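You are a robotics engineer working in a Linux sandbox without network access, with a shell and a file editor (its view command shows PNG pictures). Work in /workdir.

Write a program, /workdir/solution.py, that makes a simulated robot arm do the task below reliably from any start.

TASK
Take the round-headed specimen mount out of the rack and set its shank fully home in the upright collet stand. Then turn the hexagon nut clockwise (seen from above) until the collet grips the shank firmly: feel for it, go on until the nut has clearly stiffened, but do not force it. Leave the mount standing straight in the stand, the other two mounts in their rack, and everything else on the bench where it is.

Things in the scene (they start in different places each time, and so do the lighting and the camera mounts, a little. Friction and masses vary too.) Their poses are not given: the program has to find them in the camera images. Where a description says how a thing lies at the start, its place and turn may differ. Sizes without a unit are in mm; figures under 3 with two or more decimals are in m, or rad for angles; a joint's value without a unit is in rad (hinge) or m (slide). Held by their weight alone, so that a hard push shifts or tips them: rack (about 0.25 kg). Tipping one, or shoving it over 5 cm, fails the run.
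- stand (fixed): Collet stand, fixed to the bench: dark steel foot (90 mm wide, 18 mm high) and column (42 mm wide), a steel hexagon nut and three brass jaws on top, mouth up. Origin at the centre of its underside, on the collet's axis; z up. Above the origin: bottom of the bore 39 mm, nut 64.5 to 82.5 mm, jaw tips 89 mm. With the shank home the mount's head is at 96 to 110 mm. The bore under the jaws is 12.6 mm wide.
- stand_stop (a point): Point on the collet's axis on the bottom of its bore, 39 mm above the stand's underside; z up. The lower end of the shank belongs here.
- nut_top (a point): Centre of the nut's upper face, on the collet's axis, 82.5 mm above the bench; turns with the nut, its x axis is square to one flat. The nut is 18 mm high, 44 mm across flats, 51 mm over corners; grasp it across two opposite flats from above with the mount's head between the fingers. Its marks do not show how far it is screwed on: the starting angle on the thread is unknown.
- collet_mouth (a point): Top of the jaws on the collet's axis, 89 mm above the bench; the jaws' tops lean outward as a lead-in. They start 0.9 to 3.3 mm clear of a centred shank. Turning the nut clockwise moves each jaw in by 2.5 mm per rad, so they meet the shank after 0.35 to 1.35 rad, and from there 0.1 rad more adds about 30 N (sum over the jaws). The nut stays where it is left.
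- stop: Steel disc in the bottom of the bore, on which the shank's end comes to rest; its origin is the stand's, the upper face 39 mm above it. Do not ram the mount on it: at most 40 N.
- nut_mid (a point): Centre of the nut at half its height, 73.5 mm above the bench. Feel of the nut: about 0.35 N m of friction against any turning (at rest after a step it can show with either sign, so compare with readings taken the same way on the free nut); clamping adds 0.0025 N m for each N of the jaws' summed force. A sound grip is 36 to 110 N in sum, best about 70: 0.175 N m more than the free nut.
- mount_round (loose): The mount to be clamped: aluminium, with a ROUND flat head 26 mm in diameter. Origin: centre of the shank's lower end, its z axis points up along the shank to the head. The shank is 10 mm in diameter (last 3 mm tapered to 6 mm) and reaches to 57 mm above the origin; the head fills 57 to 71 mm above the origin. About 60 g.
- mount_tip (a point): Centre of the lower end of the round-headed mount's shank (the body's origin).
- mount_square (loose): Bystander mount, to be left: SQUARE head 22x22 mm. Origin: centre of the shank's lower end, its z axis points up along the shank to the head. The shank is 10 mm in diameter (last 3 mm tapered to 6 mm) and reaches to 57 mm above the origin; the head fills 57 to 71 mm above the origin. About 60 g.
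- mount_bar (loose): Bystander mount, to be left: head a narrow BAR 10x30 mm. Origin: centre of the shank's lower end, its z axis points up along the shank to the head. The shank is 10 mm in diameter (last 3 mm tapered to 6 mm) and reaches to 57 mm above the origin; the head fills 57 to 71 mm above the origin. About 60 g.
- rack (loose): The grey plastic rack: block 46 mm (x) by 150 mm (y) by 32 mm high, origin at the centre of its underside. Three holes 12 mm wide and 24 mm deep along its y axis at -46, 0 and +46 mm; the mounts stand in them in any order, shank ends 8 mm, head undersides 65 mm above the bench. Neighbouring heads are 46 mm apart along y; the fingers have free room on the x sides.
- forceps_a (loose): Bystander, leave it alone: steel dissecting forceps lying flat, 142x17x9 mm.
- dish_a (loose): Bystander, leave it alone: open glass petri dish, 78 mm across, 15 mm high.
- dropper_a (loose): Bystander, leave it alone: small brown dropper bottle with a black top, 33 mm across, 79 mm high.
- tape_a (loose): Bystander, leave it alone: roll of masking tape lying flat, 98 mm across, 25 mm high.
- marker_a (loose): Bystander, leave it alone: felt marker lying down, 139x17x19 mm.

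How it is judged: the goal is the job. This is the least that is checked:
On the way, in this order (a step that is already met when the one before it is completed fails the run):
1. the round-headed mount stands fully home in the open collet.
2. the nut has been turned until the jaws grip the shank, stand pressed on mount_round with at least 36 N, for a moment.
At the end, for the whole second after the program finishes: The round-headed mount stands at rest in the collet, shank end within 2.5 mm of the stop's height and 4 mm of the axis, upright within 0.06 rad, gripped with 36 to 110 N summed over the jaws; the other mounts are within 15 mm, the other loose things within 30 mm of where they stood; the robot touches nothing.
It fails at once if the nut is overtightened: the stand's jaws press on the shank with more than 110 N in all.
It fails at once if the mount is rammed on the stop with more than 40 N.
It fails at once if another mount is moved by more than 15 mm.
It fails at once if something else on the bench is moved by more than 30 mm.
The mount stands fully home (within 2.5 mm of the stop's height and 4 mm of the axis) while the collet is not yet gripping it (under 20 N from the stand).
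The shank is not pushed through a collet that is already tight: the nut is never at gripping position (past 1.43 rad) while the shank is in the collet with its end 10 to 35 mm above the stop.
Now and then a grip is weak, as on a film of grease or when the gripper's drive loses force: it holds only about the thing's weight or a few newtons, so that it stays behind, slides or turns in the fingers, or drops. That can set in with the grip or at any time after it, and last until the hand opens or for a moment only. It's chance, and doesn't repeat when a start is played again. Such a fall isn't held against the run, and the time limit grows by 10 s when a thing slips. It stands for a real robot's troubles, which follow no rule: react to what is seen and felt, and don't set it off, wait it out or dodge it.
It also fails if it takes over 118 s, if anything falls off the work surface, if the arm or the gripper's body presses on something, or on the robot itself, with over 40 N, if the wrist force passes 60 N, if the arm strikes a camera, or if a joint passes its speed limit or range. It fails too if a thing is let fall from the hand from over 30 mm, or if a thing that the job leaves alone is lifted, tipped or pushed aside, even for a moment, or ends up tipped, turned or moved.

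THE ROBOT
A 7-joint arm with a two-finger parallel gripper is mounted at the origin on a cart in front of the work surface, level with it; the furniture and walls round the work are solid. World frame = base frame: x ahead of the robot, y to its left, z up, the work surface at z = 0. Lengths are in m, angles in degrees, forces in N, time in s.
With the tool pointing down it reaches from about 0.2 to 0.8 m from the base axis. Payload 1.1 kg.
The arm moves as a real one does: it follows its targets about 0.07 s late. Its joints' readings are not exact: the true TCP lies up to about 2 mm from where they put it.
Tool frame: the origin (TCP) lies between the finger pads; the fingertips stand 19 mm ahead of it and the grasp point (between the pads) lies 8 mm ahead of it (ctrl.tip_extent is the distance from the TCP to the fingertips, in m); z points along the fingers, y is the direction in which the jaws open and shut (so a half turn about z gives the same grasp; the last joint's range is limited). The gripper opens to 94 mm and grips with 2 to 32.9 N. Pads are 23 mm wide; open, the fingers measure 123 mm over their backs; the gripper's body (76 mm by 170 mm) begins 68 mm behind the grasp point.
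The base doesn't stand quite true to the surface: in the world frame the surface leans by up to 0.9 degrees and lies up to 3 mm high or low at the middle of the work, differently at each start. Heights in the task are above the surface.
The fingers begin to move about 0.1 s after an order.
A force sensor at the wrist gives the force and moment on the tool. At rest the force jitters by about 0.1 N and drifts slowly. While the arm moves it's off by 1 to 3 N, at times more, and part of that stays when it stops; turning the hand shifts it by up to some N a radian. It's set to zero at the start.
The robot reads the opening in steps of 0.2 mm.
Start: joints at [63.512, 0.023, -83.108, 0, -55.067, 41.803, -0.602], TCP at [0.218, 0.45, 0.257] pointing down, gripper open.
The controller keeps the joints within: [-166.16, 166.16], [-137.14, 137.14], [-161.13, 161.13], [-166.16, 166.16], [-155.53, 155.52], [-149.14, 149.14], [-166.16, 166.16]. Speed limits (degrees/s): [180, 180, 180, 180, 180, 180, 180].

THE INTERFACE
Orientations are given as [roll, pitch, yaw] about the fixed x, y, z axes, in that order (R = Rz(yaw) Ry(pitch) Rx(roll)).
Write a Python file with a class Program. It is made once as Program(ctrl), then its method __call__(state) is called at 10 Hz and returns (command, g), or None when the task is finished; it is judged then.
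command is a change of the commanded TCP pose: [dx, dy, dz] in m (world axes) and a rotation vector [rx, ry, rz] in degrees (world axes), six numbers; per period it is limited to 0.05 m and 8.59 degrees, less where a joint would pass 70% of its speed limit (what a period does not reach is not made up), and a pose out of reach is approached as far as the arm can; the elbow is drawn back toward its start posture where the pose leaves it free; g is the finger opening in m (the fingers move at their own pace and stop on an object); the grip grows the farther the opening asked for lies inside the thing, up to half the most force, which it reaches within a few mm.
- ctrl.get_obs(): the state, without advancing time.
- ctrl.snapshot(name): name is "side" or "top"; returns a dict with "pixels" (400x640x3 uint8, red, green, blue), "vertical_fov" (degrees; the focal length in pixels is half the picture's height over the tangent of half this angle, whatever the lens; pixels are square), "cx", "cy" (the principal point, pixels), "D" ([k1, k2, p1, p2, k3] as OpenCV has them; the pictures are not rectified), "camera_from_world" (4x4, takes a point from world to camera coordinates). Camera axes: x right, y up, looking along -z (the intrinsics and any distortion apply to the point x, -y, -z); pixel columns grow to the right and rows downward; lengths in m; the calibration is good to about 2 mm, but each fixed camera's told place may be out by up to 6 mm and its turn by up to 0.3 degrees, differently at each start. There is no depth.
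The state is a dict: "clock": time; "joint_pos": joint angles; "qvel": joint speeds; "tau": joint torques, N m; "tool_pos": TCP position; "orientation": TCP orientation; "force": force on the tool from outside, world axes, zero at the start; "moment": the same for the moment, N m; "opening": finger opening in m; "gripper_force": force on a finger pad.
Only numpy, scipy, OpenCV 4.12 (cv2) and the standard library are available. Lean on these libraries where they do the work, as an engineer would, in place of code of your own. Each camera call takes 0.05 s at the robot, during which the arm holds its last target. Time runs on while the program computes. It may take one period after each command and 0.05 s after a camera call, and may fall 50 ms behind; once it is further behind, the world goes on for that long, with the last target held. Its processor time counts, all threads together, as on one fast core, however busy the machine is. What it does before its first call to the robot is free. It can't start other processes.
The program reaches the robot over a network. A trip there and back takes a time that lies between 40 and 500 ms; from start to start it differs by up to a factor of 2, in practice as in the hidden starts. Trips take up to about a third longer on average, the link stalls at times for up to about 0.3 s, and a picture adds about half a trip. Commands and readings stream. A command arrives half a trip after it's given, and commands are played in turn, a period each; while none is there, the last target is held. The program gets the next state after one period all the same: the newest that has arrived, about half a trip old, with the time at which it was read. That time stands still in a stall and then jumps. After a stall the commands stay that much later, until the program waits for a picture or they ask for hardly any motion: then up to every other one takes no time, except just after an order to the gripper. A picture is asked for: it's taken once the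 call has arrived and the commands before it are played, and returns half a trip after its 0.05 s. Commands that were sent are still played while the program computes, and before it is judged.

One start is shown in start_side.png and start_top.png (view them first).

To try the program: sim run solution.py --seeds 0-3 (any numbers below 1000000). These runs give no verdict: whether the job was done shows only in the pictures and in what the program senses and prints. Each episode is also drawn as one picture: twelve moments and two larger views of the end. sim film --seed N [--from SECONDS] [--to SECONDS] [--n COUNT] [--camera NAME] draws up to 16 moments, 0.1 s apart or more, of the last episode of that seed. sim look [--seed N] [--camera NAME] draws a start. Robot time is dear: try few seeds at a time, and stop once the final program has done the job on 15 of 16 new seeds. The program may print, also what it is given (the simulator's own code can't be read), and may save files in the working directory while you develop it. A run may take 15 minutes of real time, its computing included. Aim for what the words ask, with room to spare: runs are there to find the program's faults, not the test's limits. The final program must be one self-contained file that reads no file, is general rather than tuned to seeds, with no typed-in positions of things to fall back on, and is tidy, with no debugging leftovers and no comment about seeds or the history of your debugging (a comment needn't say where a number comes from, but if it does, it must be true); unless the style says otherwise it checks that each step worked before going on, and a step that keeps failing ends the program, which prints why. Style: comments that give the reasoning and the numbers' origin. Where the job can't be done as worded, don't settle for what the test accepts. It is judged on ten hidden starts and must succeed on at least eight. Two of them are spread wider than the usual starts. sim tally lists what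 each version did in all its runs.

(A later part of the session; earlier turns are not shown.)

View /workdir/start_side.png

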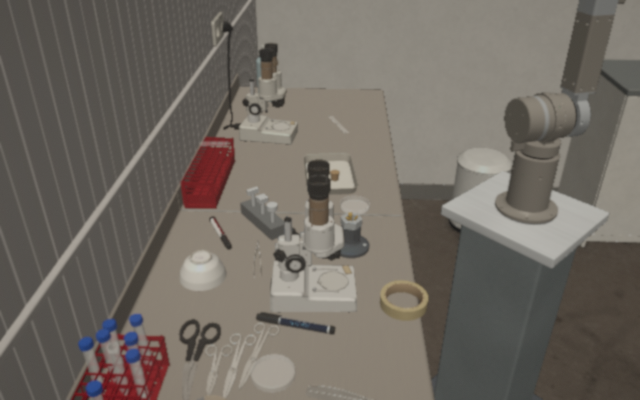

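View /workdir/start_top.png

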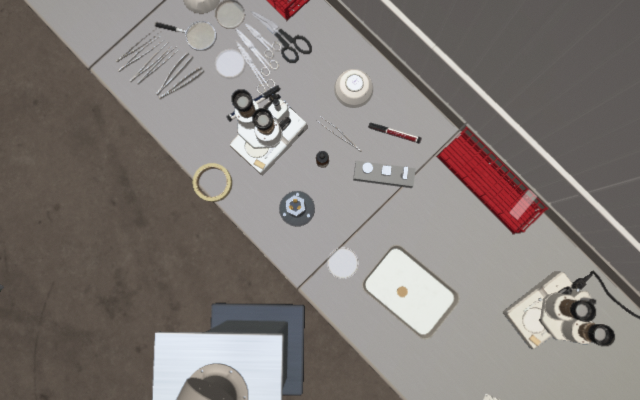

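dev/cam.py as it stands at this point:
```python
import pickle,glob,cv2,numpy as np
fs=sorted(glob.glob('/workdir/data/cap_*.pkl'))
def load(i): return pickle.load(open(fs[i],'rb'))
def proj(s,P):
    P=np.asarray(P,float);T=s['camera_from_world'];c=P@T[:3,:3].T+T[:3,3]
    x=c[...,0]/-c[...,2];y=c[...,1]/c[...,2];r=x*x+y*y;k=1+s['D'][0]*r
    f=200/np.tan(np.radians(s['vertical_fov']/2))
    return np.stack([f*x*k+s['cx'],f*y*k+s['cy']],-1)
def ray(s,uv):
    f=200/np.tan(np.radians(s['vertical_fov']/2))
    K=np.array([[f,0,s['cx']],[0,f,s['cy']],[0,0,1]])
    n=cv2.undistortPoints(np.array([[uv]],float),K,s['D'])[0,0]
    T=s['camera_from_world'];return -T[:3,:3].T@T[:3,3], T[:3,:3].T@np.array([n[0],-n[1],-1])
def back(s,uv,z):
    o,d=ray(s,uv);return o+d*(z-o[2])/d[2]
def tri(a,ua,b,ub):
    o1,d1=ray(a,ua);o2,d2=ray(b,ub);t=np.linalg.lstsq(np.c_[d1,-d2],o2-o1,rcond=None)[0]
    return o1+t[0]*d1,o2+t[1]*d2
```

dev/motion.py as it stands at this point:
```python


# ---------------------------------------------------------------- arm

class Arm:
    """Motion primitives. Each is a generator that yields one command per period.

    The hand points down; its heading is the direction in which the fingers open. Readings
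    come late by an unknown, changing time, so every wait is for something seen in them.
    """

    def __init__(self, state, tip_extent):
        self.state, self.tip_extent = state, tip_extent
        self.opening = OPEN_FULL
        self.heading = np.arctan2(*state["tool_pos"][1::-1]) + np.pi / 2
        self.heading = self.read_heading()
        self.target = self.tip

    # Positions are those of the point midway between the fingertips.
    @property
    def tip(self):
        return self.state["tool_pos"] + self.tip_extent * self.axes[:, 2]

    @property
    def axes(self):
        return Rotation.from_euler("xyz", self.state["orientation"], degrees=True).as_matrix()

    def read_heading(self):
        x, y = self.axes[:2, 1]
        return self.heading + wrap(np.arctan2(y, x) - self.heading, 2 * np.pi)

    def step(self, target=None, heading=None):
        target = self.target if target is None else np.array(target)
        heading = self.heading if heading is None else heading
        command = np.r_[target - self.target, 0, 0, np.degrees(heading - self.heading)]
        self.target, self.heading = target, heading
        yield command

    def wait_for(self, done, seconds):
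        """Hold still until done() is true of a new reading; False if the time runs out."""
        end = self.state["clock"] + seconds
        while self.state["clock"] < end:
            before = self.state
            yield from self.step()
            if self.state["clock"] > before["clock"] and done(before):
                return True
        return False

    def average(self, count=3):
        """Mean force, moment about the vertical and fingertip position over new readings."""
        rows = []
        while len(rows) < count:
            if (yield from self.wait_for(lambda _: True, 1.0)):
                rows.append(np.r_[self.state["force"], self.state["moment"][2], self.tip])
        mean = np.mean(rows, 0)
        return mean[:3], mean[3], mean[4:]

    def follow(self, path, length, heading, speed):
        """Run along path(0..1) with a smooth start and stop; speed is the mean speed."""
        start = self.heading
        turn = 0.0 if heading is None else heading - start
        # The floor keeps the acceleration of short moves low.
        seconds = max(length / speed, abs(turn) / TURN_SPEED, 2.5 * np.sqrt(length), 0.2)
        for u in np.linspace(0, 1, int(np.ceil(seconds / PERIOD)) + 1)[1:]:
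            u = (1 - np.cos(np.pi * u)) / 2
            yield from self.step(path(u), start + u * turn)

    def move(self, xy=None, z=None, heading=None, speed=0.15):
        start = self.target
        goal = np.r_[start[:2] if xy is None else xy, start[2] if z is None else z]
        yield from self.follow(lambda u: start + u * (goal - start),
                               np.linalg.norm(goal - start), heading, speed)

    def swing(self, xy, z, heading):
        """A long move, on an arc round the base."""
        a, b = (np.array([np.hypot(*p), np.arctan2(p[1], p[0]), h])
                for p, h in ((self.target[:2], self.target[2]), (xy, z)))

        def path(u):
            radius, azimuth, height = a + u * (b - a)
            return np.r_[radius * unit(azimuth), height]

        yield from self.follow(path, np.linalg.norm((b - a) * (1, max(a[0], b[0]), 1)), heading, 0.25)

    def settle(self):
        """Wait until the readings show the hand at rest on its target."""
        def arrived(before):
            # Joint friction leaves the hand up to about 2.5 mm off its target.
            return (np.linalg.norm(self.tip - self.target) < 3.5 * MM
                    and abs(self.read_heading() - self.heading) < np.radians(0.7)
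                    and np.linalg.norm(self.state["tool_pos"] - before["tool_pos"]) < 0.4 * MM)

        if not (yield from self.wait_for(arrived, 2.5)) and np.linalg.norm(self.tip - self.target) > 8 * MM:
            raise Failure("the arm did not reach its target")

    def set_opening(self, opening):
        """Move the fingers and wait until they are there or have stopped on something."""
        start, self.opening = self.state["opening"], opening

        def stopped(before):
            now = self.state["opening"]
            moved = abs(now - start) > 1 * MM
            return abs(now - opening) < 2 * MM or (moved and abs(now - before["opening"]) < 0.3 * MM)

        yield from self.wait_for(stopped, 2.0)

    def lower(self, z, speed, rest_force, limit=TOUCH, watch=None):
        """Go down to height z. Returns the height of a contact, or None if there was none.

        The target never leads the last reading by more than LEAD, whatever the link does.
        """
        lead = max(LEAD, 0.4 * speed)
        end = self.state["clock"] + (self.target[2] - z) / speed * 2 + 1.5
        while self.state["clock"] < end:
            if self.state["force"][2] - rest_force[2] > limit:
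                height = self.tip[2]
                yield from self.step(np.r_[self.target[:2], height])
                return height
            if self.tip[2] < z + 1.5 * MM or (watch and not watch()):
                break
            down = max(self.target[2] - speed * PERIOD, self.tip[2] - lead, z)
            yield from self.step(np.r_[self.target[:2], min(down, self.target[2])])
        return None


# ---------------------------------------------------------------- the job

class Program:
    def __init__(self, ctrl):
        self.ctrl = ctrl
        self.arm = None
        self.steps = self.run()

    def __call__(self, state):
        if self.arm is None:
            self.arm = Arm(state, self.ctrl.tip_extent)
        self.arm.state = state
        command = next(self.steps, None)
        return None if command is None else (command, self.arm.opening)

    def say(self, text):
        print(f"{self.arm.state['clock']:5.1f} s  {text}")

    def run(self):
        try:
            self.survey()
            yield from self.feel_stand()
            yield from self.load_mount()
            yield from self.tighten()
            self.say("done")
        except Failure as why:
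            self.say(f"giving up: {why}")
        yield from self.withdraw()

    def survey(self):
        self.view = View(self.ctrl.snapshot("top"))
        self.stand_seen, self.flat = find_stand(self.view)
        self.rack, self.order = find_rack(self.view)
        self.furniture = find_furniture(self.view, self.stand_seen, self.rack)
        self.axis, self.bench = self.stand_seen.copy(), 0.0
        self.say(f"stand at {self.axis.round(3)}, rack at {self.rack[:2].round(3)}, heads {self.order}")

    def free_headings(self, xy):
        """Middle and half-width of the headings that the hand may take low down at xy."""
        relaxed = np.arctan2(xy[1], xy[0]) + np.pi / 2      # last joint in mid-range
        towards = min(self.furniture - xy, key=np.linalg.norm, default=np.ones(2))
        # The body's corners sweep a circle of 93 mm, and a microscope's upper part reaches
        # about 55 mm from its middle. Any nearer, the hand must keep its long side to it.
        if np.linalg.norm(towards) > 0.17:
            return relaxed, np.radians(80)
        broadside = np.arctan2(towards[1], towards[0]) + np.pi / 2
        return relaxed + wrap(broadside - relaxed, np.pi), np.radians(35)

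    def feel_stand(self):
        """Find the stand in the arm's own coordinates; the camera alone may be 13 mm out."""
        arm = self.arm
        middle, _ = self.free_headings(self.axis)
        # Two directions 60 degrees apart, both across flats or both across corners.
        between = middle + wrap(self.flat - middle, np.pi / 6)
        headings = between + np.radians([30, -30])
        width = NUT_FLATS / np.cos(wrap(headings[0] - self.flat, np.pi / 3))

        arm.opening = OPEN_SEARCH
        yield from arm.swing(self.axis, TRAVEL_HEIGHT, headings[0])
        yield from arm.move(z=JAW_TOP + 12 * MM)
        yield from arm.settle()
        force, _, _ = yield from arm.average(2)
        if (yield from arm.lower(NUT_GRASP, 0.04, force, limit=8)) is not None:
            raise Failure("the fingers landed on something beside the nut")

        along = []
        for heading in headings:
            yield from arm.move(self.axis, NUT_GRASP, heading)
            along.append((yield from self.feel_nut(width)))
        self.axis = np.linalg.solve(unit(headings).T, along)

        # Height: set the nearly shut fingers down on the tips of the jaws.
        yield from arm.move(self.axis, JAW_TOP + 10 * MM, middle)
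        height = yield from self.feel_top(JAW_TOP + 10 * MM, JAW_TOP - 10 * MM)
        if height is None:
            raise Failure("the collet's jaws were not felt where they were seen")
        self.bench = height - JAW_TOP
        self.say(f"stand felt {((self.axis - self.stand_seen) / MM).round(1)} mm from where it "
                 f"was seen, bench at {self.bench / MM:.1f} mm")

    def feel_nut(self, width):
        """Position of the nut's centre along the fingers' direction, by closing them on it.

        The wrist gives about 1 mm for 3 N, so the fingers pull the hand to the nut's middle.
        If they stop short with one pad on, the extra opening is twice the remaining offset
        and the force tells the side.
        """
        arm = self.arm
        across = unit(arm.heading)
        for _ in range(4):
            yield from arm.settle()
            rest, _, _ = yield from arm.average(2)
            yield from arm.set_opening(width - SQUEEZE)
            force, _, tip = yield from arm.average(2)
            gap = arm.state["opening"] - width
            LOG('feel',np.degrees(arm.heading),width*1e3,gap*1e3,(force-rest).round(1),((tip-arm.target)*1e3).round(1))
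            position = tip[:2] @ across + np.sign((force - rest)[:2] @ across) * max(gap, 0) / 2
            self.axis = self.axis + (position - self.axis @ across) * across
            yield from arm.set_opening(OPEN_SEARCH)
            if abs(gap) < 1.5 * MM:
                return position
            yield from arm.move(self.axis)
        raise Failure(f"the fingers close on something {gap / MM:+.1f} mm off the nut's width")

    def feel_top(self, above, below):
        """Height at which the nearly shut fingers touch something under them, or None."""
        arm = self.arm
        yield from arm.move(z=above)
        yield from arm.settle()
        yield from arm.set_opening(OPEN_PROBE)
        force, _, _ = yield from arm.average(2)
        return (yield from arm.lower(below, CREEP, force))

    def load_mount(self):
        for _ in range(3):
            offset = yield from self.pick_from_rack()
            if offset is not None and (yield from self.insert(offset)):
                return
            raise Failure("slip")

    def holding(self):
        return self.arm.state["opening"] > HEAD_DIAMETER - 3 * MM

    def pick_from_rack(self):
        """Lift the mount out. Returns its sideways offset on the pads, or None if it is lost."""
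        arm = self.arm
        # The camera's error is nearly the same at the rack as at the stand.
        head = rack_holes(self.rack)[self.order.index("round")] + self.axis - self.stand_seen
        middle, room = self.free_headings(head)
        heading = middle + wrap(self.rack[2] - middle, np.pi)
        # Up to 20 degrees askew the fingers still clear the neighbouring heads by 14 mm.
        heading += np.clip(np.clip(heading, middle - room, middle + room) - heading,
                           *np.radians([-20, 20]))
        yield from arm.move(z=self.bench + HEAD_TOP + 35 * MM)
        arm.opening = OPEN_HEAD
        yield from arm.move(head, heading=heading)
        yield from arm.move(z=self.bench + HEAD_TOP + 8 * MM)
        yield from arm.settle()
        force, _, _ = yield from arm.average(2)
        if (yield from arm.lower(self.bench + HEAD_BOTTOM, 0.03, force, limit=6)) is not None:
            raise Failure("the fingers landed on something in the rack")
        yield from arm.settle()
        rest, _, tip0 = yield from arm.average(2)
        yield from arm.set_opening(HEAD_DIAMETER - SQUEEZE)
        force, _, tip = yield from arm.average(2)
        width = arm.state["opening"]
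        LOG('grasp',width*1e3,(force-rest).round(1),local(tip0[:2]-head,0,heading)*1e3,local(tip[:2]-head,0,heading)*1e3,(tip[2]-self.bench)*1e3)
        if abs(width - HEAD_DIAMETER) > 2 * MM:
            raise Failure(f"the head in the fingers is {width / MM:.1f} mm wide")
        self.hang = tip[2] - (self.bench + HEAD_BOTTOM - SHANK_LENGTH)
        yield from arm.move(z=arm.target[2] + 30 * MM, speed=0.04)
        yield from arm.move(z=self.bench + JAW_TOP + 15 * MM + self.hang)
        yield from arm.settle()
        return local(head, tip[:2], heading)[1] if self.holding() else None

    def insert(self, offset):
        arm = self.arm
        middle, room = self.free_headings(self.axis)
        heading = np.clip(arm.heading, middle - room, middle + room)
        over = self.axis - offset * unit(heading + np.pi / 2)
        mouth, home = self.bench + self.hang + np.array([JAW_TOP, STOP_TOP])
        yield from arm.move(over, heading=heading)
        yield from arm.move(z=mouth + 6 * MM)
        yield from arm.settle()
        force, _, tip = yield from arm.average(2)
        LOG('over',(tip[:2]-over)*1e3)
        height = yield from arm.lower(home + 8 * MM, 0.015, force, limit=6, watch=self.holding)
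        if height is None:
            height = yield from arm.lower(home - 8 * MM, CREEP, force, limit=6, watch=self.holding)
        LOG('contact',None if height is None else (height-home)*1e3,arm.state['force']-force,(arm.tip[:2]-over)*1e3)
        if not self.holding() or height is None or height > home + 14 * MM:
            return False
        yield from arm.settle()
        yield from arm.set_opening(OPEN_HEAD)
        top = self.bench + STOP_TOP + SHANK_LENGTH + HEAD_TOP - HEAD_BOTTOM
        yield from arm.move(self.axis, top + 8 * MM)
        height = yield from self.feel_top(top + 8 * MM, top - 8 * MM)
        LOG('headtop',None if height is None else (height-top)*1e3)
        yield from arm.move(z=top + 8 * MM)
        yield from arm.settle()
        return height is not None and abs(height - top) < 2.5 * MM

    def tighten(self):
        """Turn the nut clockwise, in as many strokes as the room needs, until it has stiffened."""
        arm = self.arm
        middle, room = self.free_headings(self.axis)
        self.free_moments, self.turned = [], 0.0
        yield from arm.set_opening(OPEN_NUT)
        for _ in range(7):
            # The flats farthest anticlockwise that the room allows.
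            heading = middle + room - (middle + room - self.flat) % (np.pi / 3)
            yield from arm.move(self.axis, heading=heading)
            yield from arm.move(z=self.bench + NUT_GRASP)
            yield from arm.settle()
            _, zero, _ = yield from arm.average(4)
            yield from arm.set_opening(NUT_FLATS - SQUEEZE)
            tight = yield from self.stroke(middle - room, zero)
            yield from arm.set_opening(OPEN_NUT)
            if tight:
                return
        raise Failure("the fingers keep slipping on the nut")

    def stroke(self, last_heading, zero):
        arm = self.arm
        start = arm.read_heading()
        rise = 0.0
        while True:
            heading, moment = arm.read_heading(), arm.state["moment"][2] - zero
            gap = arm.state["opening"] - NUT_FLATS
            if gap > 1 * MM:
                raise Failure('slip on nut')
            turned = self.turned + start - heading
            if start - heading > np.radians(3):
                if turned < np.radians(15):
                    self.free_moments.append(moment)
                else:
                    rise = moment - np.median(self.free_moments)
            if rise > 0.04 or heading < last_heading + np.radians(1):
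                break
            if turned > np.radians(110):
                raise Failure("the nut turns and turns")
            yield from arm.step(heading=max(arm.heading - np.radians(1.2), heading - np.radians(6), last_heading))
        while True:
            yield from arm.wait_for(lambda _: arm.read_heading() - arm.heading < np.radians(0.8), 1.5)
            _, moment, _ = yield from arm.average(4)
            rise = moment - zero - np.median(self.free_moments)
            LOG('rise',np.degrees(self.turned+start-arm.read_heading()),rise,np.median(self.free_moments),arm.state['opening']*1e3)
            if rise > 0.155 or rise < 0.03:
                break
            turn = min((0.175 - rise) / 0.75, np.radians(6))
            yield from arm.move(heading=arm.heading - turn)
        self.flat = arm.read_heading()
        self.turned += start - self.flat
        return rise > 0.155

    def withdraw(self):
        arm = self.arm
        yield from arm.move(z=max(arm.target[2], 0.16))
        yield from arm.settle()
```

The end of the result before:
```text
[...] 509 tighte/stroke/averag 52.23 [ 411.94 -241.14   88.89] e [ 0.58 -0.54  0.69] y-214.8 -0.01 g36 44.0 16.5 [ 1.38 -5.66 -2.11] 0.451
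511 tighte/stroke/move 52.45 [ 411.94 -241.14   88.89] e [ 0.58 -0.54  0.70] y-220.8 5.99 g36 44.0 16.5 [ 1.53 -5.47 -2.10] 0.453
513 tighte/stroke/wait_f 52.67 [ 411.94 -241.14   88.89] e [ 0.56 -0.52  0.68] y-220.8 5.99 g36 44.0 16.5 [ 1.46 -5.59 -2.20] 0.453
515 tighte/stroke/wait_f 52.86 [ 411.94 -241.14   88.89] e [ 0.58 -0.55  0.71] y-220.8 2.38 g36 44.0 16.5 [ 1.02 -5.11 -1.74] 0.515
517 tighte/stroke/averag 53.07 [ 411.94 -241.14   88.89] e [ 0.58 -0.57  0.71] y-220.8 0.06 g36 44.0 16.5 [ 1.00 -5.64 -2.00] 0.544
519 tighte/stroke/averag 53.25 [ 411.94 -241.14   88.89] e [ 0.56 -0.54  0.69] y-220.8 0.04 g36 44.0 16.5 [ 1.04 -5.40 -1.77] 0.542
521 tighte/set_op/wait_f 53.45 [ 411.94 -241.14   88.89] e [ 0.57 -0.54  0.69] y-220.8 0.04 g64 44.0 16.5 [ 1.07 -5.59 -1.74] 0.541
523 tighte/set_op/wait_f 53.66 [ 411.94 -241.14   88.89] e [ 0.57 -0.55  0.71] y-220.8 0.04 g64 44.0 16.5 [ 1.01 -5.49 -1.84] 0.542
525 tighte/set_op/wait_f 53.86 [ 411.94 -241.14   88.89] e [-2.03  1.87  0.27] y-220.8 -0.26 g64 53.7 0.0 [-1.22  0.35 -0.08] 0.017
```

```bash
cd /workdir; sed -i 's/abs(width - HEAD_DIAMETER) > 2 \* MM/abs(width - 24.6*MM) > 2 * MM/; s/> HEAD_DIAMETER - 3 \* MM/> HEAD_DIAMETER - 6 * MM/' dev/motion.py
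cat >> dev/tail.py <<'E'
_c=Program.__call__
def _call(s,st):
    r=_c(s,st)
    weak=s.arm.opening<st['opening']-.004 and 0.2<st['gripper_force']<15
    s.wk=getattr(s,'wk',[])
    if weak: s.wk.append((st['clock'],st['gripper_force'],st['opening']))
    elif s.wk:
        if len(s.wk)>1: print('      WEAK %.1f-%.1f F=%.1f open=%.1f'%(s.wk[0][0],s.wk[-1][0],np.median([w[1] for w in s.wk]),s.wk[-1][2]*1e3))
        s.wk=[]
    return r
Program.__call__=_call
E
cat dev/vision.py dev/motion.py dev/tail.py > dev/t.py; sim run dev/t.py --seeds 8-13
```

```text
seed 8: ran (61.7 s, 1.38 s of it while the program computed)
  peaks (forces smoothed over 0.04 s; joint_speed as a share of its limit): {'wrist_N': 18.05, 'joint_speed': 0.43}
  printed:
    /workdir/data/run_222025521.pkl
      0.0 s  stand at [ 0.43 -0.2 ], rack at [ 0.52 -0.45], heads ('square', 'bar', 'round')
          . 10.2 feel 94.26 44.0 -0.044 [-3.2  4.4  5.2] [0.4 3.2 0.7]
          . 13.9 feel 34.26 44.0 -0.044 [ 3.8  1.9 -0.6] [1.9 0.9 1. ]
     19.9 s  stand felt [2.1 3.3] mm from where it was seen, bench at 0.9 mm
          . 25.7 grasp 24.354 [-0.   0.   0.3] [-0.1   0.42] [0.13 0.25] 65.205
          . 30.6 over [0.48 0.61]
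          . 37.5 contact 0.502 [-2.58  0.07 10.43] [1.17 0.19]
          . 42.6 headtop -1.078
          . 56.8 rise 77.631 0.102 0.358 43.956
          . 57.9 rise 83.232 0.191 0.358 43.956
     58.6 s  done
seed 9: ran (55.9 s, 2.21 s of it while the program computed)
  peaks (forces smoothed over 0.04 s; joint_speed as a share of its limit): {'wrist_N': 17.5, 'joint_speed': 0.43}
  printed:
    /workdir/data/run_222025880.pkl
      0.0 s  stand at [ 0.43 -0.16], rack at [ 0.47 -0.3 ], heads ('round', 'square', 'bar')
          . 10.4 feel 105.562 50.807 -0.911 [-0.7 -2.1  0.3] [ 0.8 -0.   0.6]
          . 14.0 feel 45.562 50.807 -0.911 [-7.3 -5.   2.8] [-3.2 -1.6 -0. ]
     19.1 s  stand felt [-3.7 -1.3] mm from where it was seen, bench at 0.1 mm
          . 24.6 grasp 24.552 [-0.  -0.1  0.2] [-0.39  0.14] [-0.25 -0.03] 65.159
          . 29.3 over [0.55 0.8 ]
          . 35.9 contact -0.353 [-2.57  0.01 10.24] [ 0.83 -0.31]
          . 40.7 headtop -0.819
          . 51.4 rise 40.767 0.087 0.354 43.956
          . 52.4 rise 46.719 0.178 0.354 43.956
     53.0 s  done
seed 10: ran (50.16 s, 0.98 s of it while the program computed)
  peaks (forces smoothed over 0.04 s; joint_speed as a share of its limit): {'wrist_N': 15.96, 'joint_speed': 0.44}
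  printed:
    /workdir/data/run_222025792.pkl
      0.0 s  stand at [ 0.47 -0.18], rack at [ 0.49 -0.37], heads ('square', 'bar', 'round')
          . 9.0 feel 105.164 44.0 0.154 [ 0.4 -3.8 -2.1] [ 1.3 -2.4  0.5]
          . 13.0 feel 45.164 44.0 0.154 [ 1.4  3.5 -0.1] [0.5 0.7 0.8]
     17.5 s  stand felt [ 1.7 -2.4] mm from where it was seen, bench at 3.1 mm
          . 22.4 grasp 24.354 [-0.1 -0.1  0.3] [-0.    0.33] [0.46 0.51] 65.444
          . 26.6 over [0.36 0.59]
          . 32.1 contact 0.936 [-2.65 -0.22 13.96] [ 1.16 -0.58]
          . 36.5 headtop -0.959
          . 46.0 rise 36.048 0.084 0.35 44.154
          . 46.9 rise 42.002 0.173 0.35 44.154
     47.4 s  done
seed 11: ran (64.05 s, 0.79 s of it while the program computed)
  peaks (forces smoothed over 0.04 s; joint_speed as a share of its limit): {'wrist_N': 18.16, 'joint_speed': 0.43}
  printed:
    /workdir/data/run_222025492.pkl
      0.0 s  stand at [ 0.5  -0.17], rack at [ 0.57 -0.34], heads ('round', 'square', 'bar')
          . 9.8 feel 156.566 44.0 -0.044 [ 9.1 -6.  -5.5] [ 7.6 -3.   0.9]
          . 14.0 feel 96.566 44.0 -0.044 [-4.3  3.8  4. ] [-0.3  4.5  0.3]
     20.2 s  stand felt [9.6 1.5] mm from where it was seen, bench at -2.1 mm
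          . 27.1 grasp 24.552 [-0.   0.  -0.2] [0.02 0.58] [0.16 0.52] 65.377
          . 32.5 over [0.03 0.12]
          . 40.0 contact -1.244 [-1.02  2.14  9.94] [1.82 0.09]
          . 44.7 headtop -1.01
          . 51.5 rise 13.872 -0.003 0.353 43.956
          . 59.4 rise 54.438 0.107 0.353 43.956
          . 60.4 rise 59.634 0.177 0.353 43.956
     61.1 s  done
seed 12: ran (54.32 s, 1.12 s of it while the program computed)
  peaks (forces smoothed over 0.04 s; joint_speed as a share of its limit): {'wrist_N': 18.35, 'joint_speed': 0.44}
  printed:
    /workdir/data/run_222226168.pkl
      0.0 s  stand at [ 0.42 -0.19], rack at [ 0.49 -0.44], heads ('bar', 'square', 'round')
          . 9.2 feel 92.377 50.807 -0.911 [-1.  -6.  -2.4] [ 0.4 -3.8  0.7]
          . 13.3 feel 32.377 50.807 -0.911 [-0.2  0.1  0.2] [0.6 0.8 0.8]
     18.5 s  stand felt [ 1.2 -3.8] mm from where it was seen, bench at 1.1 mm
          . 23.8 grasp 24.552 [ 0.2  0.2 -0.1] [-0.01  0.51] [0.08 0.13] 65.378
          . 28.6 over [0.49 0.37]
          . 34.9 contact -1.962 [-2.06  0.51 10.59] [1.1  0.06]
          . 39.7 headtop -0.831
          . 50.0 rise 31.904 0.09 0.356 43.956
          . 50.9 rise 37.854 0.185 0.356 43.956
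     51.5 s  done
seed 13: ran (59.87 s, 1.58 s of it while the program computed)
  peaks (forces smoothed over 0.04 s; joint_speed as a share of its limit): {'wrist_N': 15.9, 'joint_speed': 0.43}
  printed:
    /workdir/data/run_222242012.pkl
      0.0 s  stand at [ 0.57 -0.23], rack at [ 0.57 -0.44], heads ('square', 'round', 'bar')
          . 10.3 feel 166.903 50.807 -0.911 [-9.2  0.6  8.9] [-5.6  1.5 -0.4]
          . 14.0 feel 106.903 50.807 -0.911 [ 2.8 -9.8 -3.2] [ 2.  -2.9  1.1]
     20.1 s  stand felt [-6.5 -2.4] mm from where it was seen, bench at -0.3 mm
          . 27.6 grasp 24.354 [-0.1  0.3  0.1] [-0.16  0.54] [0.01 0.46] 65.227
          . 33.0 over [-0.35  0.62]
          . 38.6 contact 0.934 [-1.71  1.92 11.03] [1.2  0.03]
          . 43.2 headtop -0.23
          . 50.4 rise 24.322 0.008 0.368 43.956
          . 55.6 rise 41.144 0.075 0.368 43.956
          . 56.5 rise 47.109 0.175 0.368 43.956
     57.1 s  done
seed 8 drawn, picture: /workdir/pics/film_29_8.png
seed 9 drawn, picture: /workdir/pics/film_29_9.png
seed 10 drawn, picture: /workdir/pics/film_29_10.png
seed 11 drawn, picture: /workdir/pics/film_29_11.png
seed 12 drawn, picture: /workdir/pics/film_29_12.png
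seed 13 drawn, picture: /workdir/pics/film_29_13.png
6 run
```

```bash
cd /workdir; sim film --seed 13 --from 9 --to 58 --n 12 --camera top; sim film --seed 11 --from 9 --to 62 --n 12 --camera side
```

```text
picture: /workdir/pics/part_0_13.png
picture: /workdir/pics/part_1_11.png
```

View /workdir/pics/part_0_13.png

View /workdir/pics/film_29_11.png

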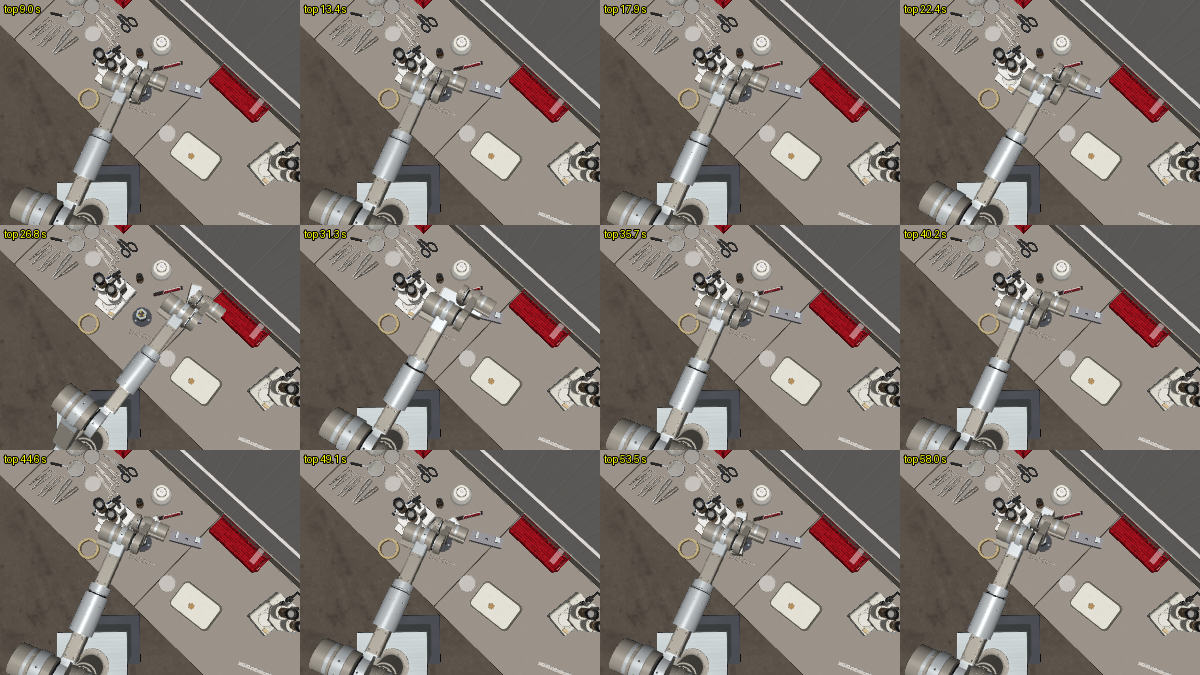

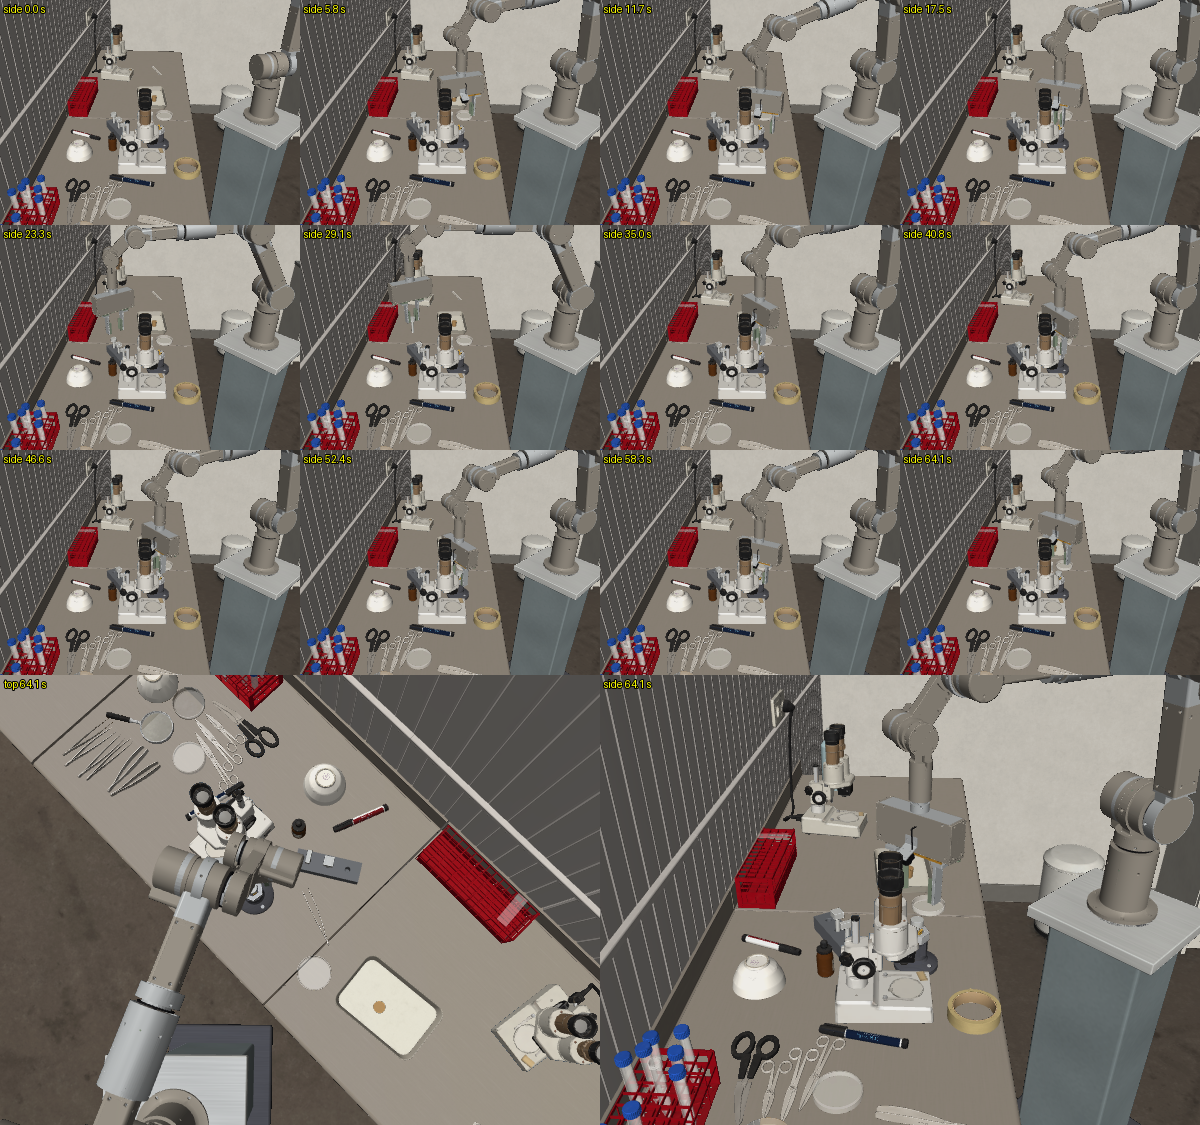

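```bash
cd /workdir; cat > dev/exp2_body.py <<'E'

import pickle
class P2(Program):
    def run(s):
        arm=s.arm; out=[]
        yield from arm.swing(np.array([.5,.12]),.2,np.radians(135))
        for h in (135,90,45,-45+0):
            yield from arm.move(heading=np.radians(h)); yield from arm.settle()
            out.append((s.ctrl.snapshot('side'),s.ctrl.snapshot('top'),arm.tip,arm.axes))
        pickle.dump(out,open('/workdir/data/hand.pkl','wb'))
Program=P2
E
cat dev/vision.py dev/motion.py dev/exp2_body.py > dev/exp2.py; sim run dev/exp2.py --seeds 3; cat > dev/v4.py <<'E'
from cam import *
ims=[]
for s,t,tip,R in pickle.load(open('/workdir/data/hand.pkl','rb')):
    u=proj(s,tip+[0,0,.08]).astype(int);x0,y0=u[0]-70,max(u[1]-70,0)
    im=cv2.resize(s['pixels'][y0:y0+140,x0:x0+140,::-1],None,fx=6,fy=6,interpolation=cv2.INTER_CUBIC)
    for x in (-.08,-.06,-.038,0,.038,.06,.08):
      for z in (0,.04,.079,.13):
        p=(proj(s,tip+R@[x,0,-z])-[x0,y0]+.5)*6;cv2.circle(im,tuple(int(a) for a in p),3,(0,0,255) if x>0 else (0,255,0),-1)
    ims.append(im)
cv2.imwrite('/workdir/pics/m.png',np.vstack([np.hstack(ims[:2]),np.hstack(ims[2:])]))
E
python3 dev/v4.py
```

View /workdir/pics/m.png

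```text
seed 3: ran (11.87 s)
  peaks (forces smoothed over 0.04 s; joint_speed as a share of its limit): {'wrist_N': 0.82, 'joint_speed': 0.44}
seed 3 drawn, picture: /workdir/pics/film_30_3.png
1 run
```

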